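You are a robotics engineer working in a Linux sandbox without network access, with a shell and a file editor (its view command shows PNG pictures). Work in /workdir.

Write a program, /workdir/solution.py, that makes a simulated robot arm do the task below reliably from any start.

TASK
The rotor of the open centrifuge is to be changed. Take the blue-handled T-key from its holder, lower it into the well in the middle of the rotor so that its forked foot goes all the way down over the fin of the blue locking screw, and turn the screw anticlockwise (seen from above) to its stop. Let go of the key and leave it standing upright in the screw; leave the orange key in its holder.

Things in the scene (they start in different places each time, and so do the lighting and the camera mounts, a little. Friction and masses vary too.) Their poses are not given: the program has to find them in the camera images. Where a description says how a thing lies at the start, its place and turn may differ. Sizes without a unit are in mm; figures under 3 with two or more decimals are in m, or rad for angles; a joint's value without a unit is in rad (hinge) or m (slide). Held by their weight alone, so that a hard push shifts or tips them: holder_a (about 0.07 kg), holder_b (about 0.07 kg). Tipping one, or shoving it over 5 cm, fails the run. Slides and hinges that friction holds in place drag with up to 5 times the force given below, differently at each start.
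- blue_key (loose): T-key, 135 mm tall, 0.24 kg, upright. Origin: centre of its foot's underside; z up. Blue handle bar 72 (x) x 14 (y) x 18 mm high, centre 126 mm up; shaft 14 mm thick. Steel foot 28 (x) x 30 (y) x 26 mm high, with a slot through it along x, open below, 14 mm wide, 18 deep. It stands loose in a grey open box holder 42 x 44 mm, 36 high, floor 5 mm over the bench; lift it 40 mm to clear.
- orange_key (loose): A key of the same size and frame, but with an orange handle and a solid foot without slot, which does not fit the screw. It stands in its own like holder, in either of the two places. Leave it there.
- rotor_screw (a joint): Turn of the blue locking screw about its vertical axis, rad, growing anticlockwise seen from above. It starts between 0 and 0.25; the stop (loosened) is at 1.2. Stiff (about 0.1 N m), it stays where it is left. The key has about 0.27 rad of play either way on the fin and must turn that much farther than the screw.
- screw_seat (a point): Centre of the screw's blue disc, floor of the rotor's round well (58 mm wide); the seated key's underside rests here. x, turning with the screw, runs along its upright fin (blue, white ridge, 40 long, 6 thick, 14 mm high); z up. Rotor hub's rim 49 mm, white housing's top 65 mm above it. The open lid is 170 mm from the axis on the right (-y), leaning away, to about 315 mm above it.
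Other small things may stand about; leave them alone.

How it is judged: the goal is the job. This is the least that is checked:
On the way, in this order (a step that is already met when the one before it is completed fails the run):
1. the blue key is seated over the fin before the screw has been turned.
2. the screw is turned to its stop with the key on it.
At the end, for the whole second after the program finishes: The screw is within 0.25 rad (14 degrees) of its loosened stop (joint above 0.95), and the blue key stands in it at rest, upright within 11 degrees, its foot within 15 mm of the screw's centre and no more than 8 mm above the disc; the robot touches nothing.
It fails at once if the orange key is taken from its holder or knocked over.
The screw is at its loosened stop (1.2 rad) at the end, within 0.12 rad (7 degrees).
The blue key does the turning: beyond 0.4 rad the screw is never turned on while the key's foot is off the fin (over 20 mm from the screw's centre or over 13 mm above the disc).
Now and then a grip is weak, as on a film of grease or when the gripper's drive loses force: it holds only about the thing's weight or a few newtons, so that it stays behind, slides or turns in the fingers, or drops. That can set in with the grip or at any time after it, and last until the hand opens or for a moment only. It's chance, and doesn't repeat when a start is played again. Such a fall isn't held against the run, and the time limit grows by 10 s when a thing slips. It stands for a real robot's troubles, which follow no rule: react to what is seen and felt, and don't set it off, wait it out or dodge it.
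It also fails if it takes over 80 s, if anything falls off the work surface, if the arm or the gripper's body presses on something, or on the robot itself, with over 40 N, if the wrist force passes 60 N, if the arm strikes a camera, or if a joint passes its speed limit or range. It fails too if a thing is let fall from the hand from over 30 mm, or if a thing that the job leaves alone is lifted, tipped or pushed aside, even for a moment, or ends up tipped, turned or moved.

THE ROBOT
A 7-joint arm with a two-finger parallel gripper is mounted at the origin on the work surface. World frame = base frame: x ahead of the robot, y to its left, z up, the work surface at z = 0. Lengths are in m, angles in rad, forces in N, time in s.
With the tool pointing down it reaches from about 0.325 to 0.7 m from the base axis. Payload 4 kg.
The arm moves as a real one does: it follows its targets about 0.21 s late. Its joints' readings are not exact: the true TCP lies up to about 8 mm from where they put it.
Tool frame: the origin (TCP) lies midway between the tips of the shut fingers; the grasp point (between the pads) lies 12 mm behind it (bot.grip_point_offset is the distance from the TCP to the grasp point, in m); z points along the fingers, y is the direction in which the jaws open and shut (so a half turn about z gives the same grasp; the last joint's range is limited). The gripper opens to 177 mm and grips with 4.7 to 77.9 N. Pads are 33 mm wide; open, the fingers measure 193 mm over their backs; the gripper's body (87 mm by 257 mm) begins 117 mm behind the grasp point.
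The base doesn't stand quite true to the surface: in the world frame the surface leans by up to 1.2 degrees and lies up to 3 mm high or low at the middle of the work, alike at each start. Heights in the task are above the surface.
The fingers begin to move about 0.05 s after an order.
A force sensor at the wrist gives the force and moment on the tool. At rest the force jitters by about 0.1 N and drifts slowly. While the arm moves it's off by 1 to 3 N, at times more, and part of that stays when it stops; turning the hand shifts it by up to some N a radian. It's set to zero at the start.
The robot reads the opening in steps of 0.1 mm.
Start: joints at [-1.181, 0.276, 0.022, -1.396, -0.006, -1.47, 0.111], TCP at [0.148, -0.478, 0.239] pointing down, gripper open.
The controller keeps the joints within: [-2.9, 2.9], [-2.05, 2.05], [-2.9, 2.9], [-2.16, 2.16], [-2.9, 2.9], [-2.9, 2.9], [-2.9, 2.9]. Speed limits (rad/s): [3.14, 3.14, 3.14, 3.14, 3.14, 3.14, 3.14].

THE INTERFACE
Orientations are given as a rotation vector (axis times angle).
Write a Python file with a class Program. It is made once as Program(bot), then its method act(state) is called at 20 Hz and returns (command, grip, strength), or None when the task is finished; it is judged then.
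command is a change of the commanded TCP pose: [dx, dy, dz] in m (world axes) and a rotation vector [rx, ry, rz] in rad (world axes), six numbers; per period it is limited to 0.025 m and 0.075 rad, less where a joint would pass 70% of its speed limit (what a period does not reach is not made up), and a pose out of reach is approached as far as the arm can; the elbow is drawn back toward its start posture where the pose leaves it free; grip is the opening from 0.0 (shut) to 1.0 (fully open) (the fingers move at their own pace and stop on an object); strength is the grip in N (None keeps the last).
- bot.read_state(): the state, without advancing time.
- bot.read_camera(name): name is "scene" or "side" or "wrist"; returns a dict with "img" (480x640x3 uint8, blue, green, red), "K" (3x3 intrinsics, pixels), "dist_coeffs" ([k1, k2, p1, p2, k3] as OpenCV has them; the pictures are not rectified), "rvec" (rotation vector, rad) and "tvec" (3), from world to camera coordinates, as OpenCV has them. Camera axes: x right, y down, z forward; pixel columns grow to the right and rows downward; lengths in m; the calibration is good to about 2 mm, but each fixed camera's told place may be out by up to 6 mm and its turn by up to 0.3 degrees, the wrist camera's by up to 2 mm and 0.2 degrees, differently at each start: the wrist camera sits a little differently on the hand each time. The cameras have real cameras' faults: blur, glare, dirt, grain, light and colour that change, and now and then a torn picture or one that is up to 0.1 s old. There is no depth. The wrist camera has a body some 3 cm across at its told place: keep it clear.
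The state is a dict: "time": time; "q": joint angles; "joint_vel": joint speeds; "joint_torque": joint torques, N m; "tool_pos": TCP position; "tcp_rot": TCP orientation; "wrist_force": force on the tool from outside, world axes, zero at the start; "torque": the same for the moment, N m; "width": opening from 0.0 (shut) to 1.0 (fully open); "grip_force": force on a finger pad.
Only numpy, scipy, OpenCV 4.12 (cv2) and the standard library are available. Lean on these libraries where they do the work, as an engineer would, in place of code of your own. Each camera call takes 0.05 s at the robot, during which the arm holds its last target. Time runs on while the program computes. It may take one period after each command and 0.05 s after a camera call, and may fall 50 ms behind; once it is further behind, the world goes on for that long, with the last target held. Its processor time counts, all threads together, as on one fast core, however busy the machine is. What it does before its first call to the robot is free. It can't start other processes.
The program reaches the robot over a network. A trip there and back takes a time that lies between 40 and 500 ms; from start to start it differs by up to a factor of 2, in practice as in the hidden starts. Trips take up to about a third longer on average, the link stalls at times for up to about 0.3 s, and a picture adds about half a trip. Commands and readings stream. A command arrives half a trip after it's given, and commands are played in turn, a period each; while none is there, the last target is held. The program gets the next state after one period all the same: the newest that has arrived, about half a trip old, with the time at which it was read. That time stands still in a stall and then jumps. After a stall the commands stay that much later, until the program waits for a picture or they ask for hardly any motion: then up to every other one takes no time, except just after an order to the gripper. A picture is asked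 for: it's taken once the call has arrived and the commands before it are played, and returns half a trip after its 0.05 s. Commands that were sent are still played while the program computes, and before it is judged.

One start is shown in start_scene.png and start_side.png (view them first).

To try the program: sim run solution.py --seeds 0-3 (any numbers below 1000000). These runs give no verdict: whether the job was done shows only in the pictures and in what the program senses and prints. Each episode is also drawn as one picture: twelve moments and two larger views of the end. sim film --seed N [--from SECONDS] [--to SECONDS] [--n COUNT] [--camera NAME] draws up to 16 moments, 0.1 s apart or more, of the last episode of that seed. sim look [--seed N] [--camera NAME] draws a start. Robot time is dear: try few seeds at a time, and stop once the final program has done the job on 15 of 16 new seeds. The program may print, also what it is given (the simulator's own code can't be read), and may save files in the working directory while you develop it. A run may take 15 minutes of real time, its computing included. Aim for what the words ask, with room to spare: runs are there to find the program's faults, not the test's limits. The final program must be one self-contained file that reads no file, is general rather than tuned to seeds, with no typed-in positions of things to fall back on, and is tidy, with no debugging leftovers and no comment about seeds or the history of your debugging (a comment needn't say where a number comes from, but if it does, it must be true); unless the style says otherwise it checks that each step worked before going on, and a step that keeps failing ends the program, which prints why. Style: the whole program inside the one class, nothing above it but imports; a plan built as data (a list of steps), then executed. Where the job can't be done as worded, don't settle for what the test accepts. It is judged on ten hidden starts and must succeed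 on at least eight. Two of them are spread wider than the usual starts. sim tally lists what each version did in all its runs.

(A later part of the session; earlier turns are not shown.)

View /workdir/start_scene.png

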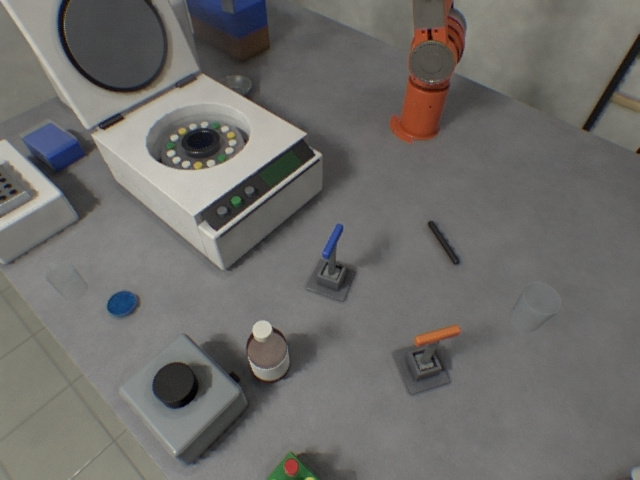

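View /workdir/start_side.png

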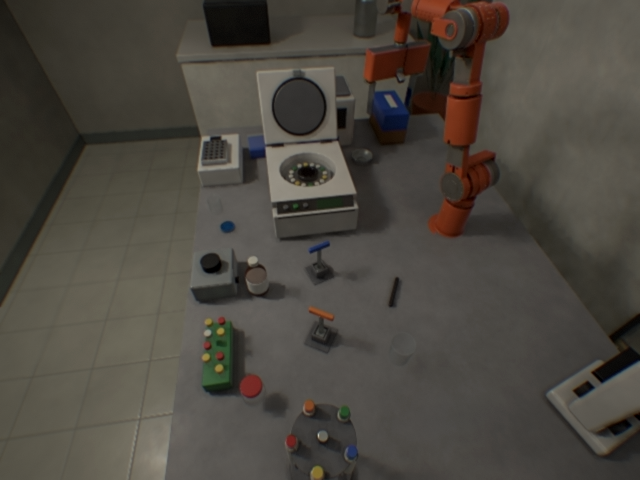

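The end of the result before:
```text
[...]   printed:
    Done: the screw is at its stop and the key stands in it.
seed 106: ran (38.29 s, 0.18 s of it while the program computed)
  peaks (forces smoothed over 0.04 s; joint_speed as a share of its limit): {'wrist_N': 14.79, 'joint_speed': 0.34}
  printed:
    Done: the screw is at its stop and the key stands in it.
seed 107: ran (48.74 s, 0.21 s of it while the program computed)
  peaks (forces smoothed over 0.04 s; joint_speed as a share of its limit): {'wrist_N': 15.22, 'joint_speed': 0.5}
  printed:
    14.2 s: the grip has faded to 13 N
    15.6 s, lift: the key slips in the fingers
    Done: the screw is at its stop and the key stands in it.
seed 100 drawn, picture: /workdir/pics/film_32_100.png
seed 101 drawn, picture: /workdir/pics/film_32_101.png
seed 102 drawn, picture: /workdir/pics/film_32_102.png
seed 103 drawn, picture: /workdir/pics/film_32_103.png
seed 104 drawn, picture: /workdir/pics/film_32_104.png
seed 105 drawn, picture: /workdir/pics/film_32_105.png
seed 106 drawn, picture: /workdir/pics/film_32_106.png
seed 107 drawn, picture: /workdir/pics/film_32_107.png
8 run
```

```bash
cd /workdir; cat > dev/ends.py <<'E'
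import sys,glob,cv2,numpy as np
I=[]
for s in range(int(sys.argv[1]),int(sys.argv[2])+1):
    im=cv2.imread(sorted(glob.glob(f'pics/film_*_{s}.png'))[-1])[675:]
    t=np.hstack([im[30:400,150:450],cv2.resize(im[60:370,750:1050],(358,370))]); cv2.putText(t,str(s),(4,20),0,.7,(0,255,0),2); I.append(t)
while len(I)%3: I.append(I[0]*0)
cv2.imwrite('m.png',np.vstack([np.hstack(I[i:i+3]) for i in range(0,len(I),3)]))
E
python3 dev/ends.py 100 107
```

View /workdir/m.png

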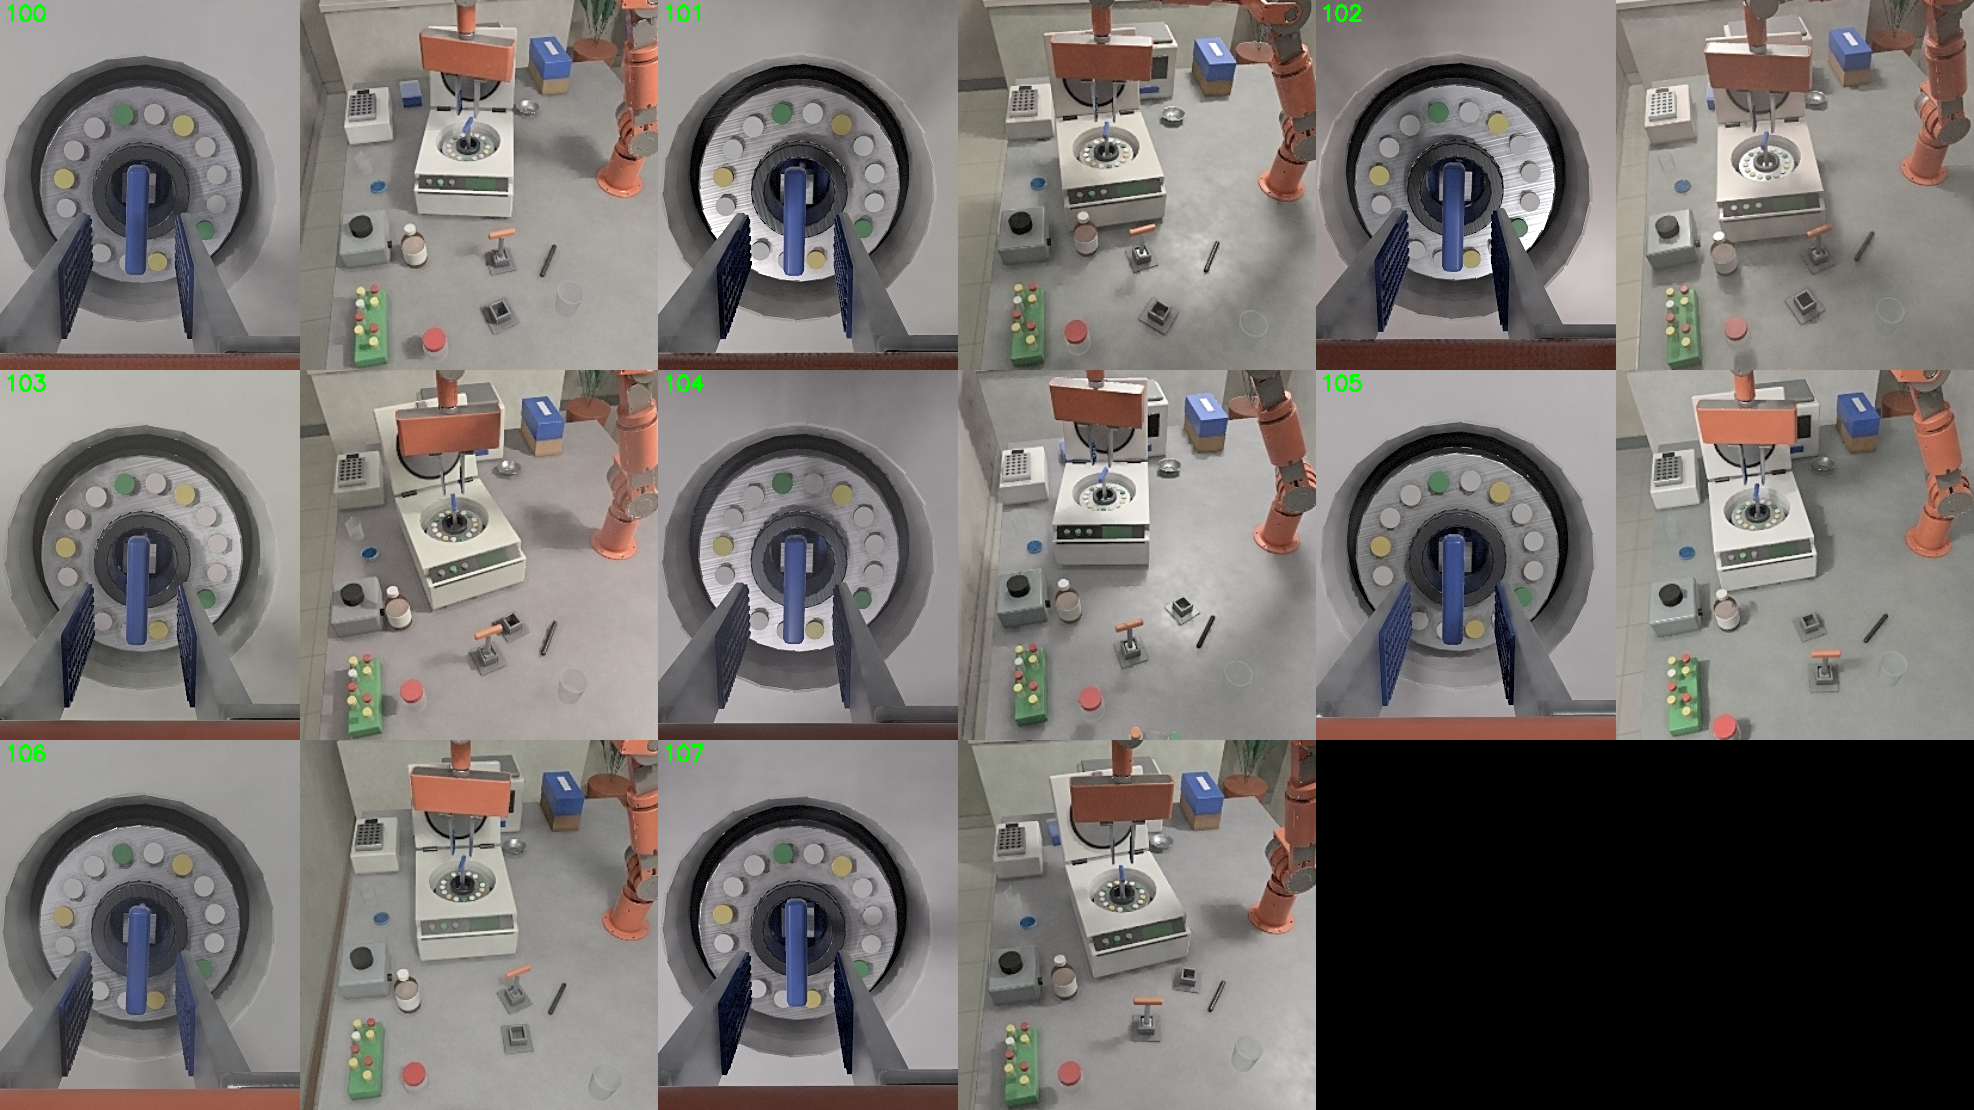

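```bash
cd /workdir; sim run solution.py --seeds 108-115 | grep -v drawn; python3 dev/ends.py 108 115
```

View /workdir/m.png

```text
seed 108: ran (36.5 s, 0.23 s of it while the program computed)
  peaks (forces smoothed over 0.04 s; joint_speed as a share of its limit): {'wrist_N': 18.47, 'joint_speed': 0.31}
  printed:
    Done: the screw is at its stop and the key stands in it.
seed 109: ran (39.88 s, 0.21 s of it while the program computed)
  peaks (forces smoothed over 0.04 s; joint_speed as a share of its limit): {'wrist_N': 19.13, 'joint_speed': 0.31}
  printed:
    20.0 s: the key has slid 4 mm in the fingers
    Done: the screw is at its stop and the key stands in it.
seed 110: ran (37.18 s, 0.33 s of it while the program computed)
  peaks (forces smoothed over 0.04 s; joint_speed as a share of its limit): {'wrist_N': 15.09, 'joint_speed': 0.33}
  printed:
    0.5 s, survey: the blue handle is not seen
    Done: the screw is at its stop and the key stands in it.
seed 111: ran (39.84 s, 0.29 s of it while the program computed)
  peaks (forces smoothed over 0.04 s; joint_speed as a share of its limit): {'wrist_N': 17.08, 'joint_speed': 0.32}
  printed:
    Done: the screw is at its stop and the key stands in it.
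seed 112: ran (49.4 s, 0.17 s of it while the program computed)
  peaks (forces smoothed over 0.04 s; joint_speed as a share of its limit): {'wrist_N': 18.1, 'joint_speed': 0.3}
  printed:
    13.0 s: the grip has faded to 8 N
    14.3 s: the key has slid 24 mm in the fingers
    14.3 s, lift: the key slips in the fingers
    Done: the screw is at its stop and the key stands in it.
seed 113: ran (36.98 s, 0.28 s of it while the program computed)
  peaks (forces smoothed over 0.04 s; joint_speed as a share of its limit): {'wrist_N': 18.77, 'joint_speed': 0.42}
  printed:
    Done: the screw is at its stop and the key stands in it.
seed 114: ran (40.13 s, 0.21 s of it while the program computed)
  peaks (forces smoothed over 0.04 s; joint_speed as a share of its limit): {'wrist_N': 16.73, 'joint_speed': 0.31}
  printed:
    Done: the screw is at its stop and the key stands in it.
seed 115: ran (41.89 s, 0.31 s of it while the program computed)
  peaks (forces smoothed over 0.04 s; joint_speed as a share of its limit): {'wrist_N': 16.52, 'joint_speed': 0.37}
  printed:
    Done: the screw is at its stop and the key stands in it.
8 run
```

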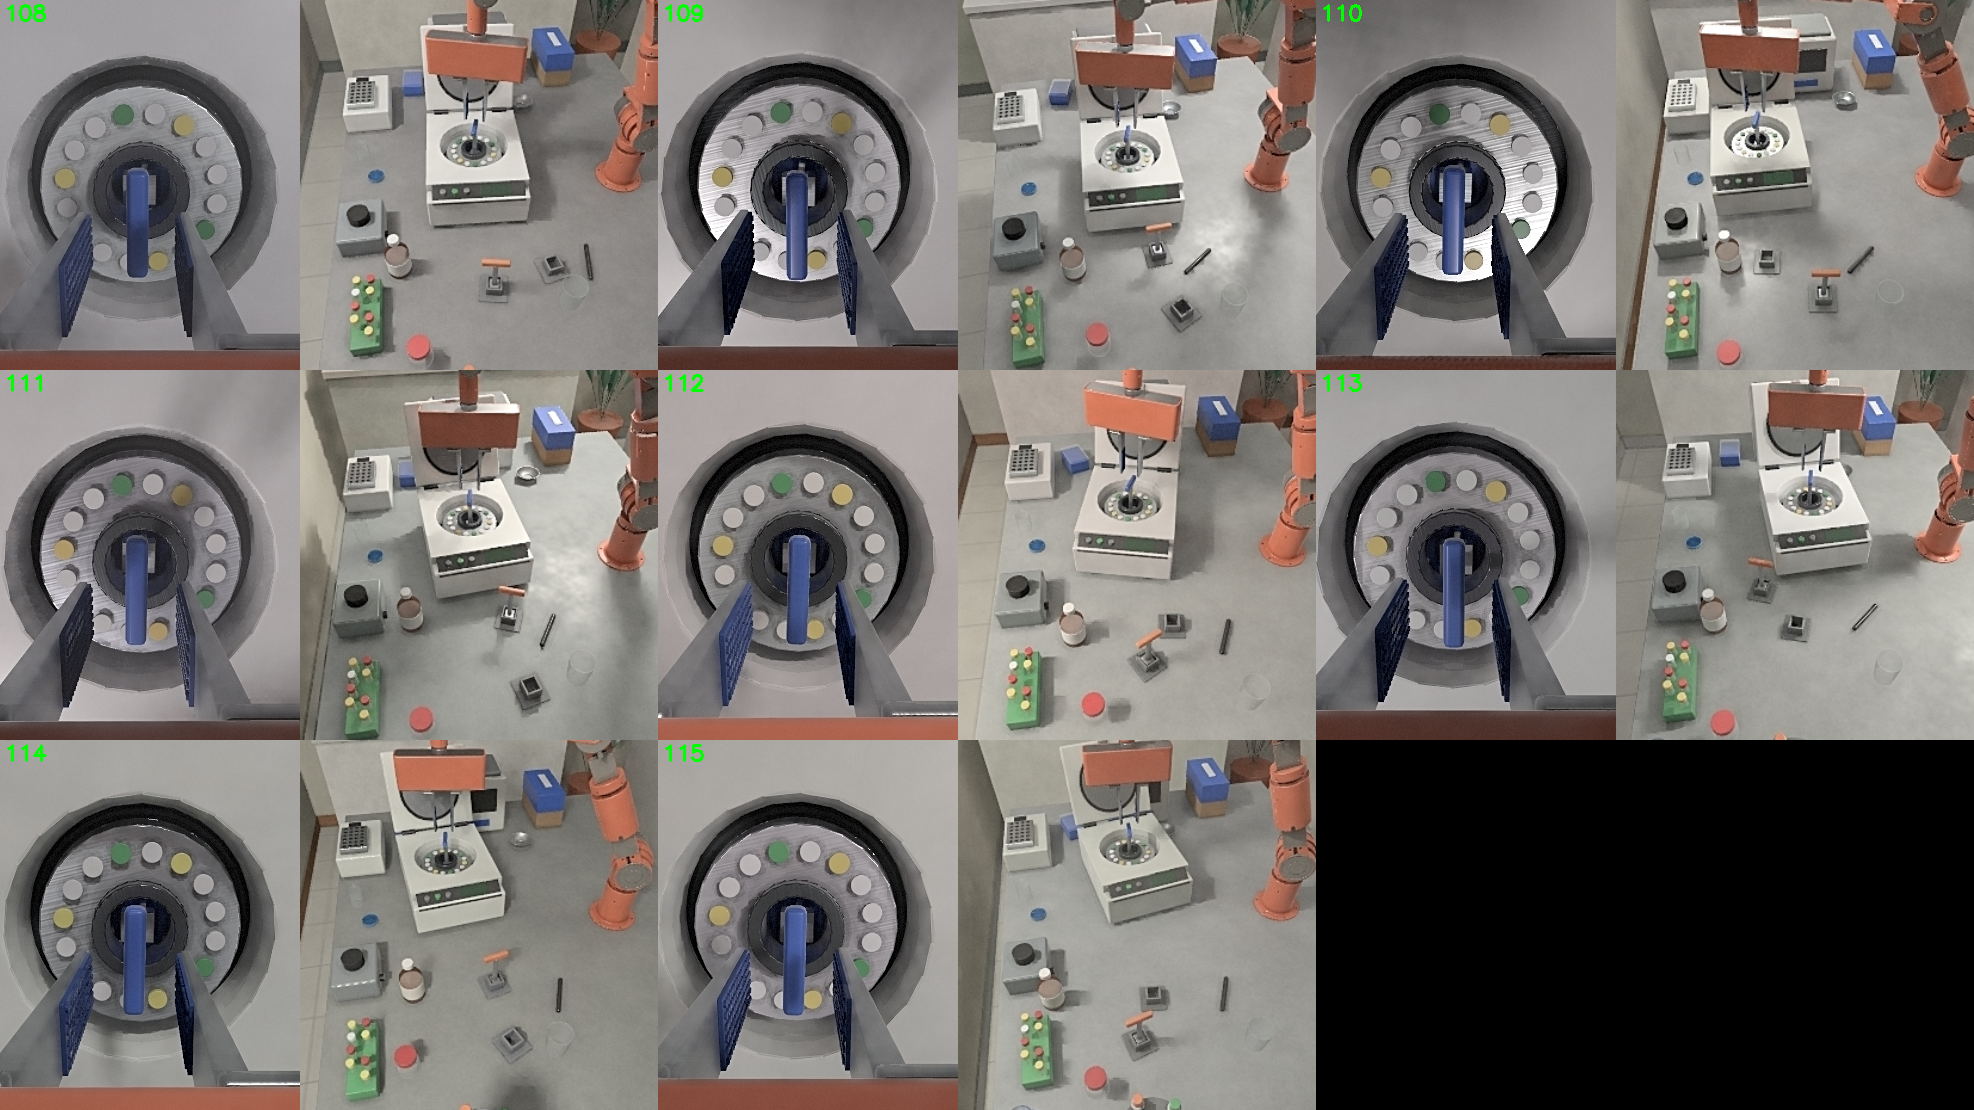

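```bash
cd /workdir; a=$(sim look --seed 110 --camera scene | sed 's/picture: //'); b=$(sim look --seed 110 --camera side | sed 's/picture: //'); python3 -c "
import cv2,numpy as np
cv2.imwrite('m.png',np.hstack([cv2.imread('$a'),cv2.imread('$b')]))"; sim tally; md5sum solution.py
```

View /workdir/m.png

```text
versions 1-6: 13 runs
version 7, dev/run_slide.py: 1 runs, on seeds 11; peak wrist force 2 N, highest fall 0 mm, largest shift of a thing to be left alone 0 mm
version 8, dev/run_well.py: 1 runs, on seeds 12; peak wrist force 43 N, highest fall 0 mm, largest shift of a thing to be left alone 0 mm
version 9, dev/run_miss.py: 1 runs, on seeds 13; peak wrist force 2 N, highest fall 0 mm, largest shift of a thing to be left alone 0 mm
version 10, dev/run_slide.py: 1 runs, on seeds 11; peak wrist force 14 N, highest fall 1 mm, largest shift of a thing to be left alone 1 mm
version 11, dev/run_well.py: 1 runs, on seeds 12; peak wrist force 37 N, highest fall 32 mm, largest shift of a thing to be left alone 0 mm
version 12, dev/run_miss.py: 1 runs, on seeds 13; peak wrist force 17 N, highest fall 0 mm, largest shift of a thing to be left alone 3 mm
version 13, dev/run_moment.py: 1 runs, on seeds 14; peak wrist force 18 N, highest fall 0 mm, largest shift of a thing to be left alone 3 mm
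version 14, dev/run_well.py: 1 runs, on seeds 15; peak wrist force 27 N, highest fall 32 mm, largest shift of a thing to be left alone 0 mm
version 15, dev/run_carry.py: 1 runs, on seeds 16; peak wrist force 60 N, highest fall 157 mm, largest shift of a thing to be left alone 1 mm
version 16, dev/run_moment.py: 1 runs, on seeds 14; peak wrist force 28 N, highest fall 9 mm, largest shift of a thing to be left alone 0 mm
version 17, dev/run_carry.py: 1 runs, on seeds 16; peak wrist force 17 N, highest fall 143 mm, largest shift of a thing to be left alone 0 mm
version 18, solution.py as it stands: 16 runs, on seeds 100-115; peak wrist force 19 N, highest fall 1 mm, largest shift of a thing to be left alone 6 mm
8777c212046a549ba1687dfd5ac5939b  solution.py
```

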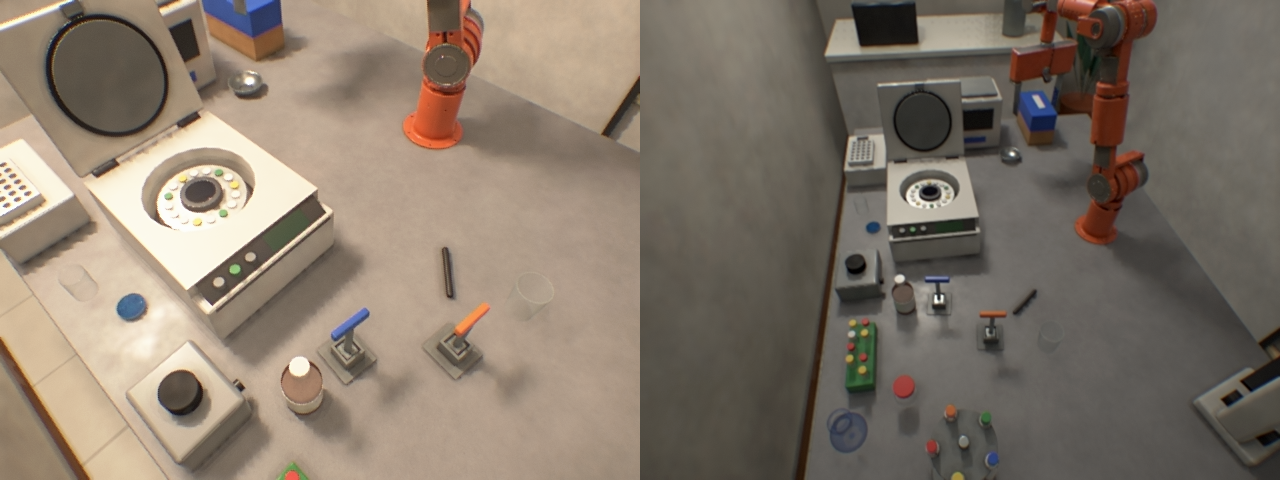

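```bash
cd /workdir; for s in $(seq 100 115); do f=$(sim film --seed $s --from 0 --to 80 --n 2 --camera scene | sed 's/picture: //'); cp $f d/fl_$s.png; done; python3 -c "
import cv2,numpy as np
O=[]
for s in range(100,116):
    im=cv2.imread(f'd/fl_{s}.png')
    if s==100: print(im.shape)
    h,w=im.shape[:2]; w1=int(round(h*4/3)); a,b=im[:,:w1],im[:,w1:2*w1]
    ga,gb=[cv2.cvtColor(x,6) for x in (a,b)]
    t=cv2.resize(np.dstack([ga,ga,gb])[int(h*.3):,int(w1*.3):],(480,360),interpolation=cv2.INTER_CUBIC); cv2.putText(t,str(s),(4,20),0,.7,(0,255,0),2); O.append(t)
cv2.imwrite('m.png',np.vstack([np.hstack(O[i:i+4]) for i in range(0,16,4)]))"
```

View /workdir/m.png

```text
(450, 1200, 3)
```

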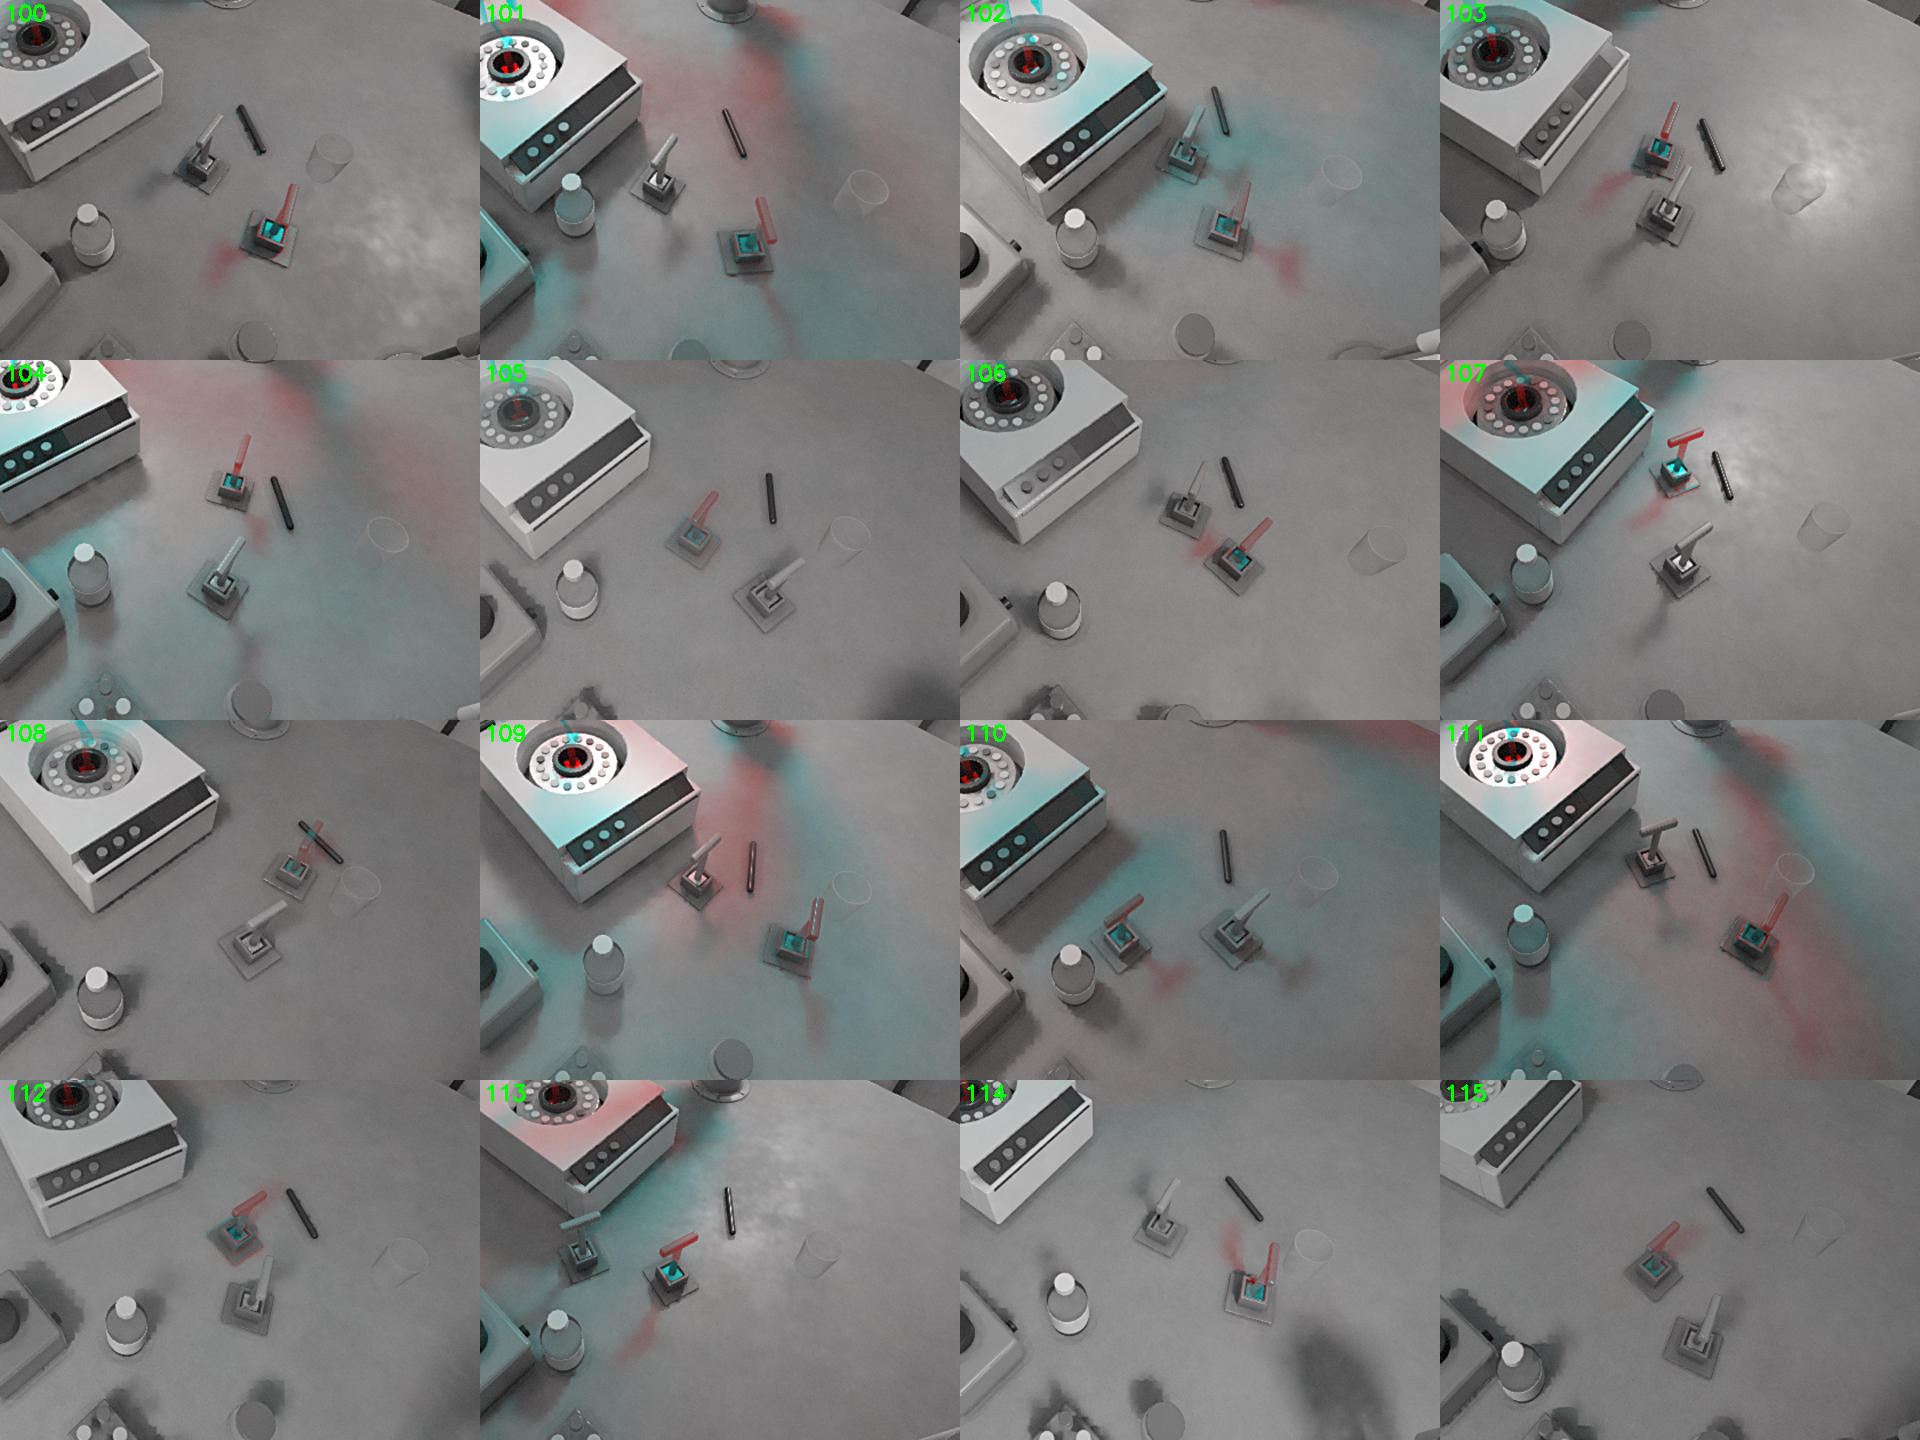

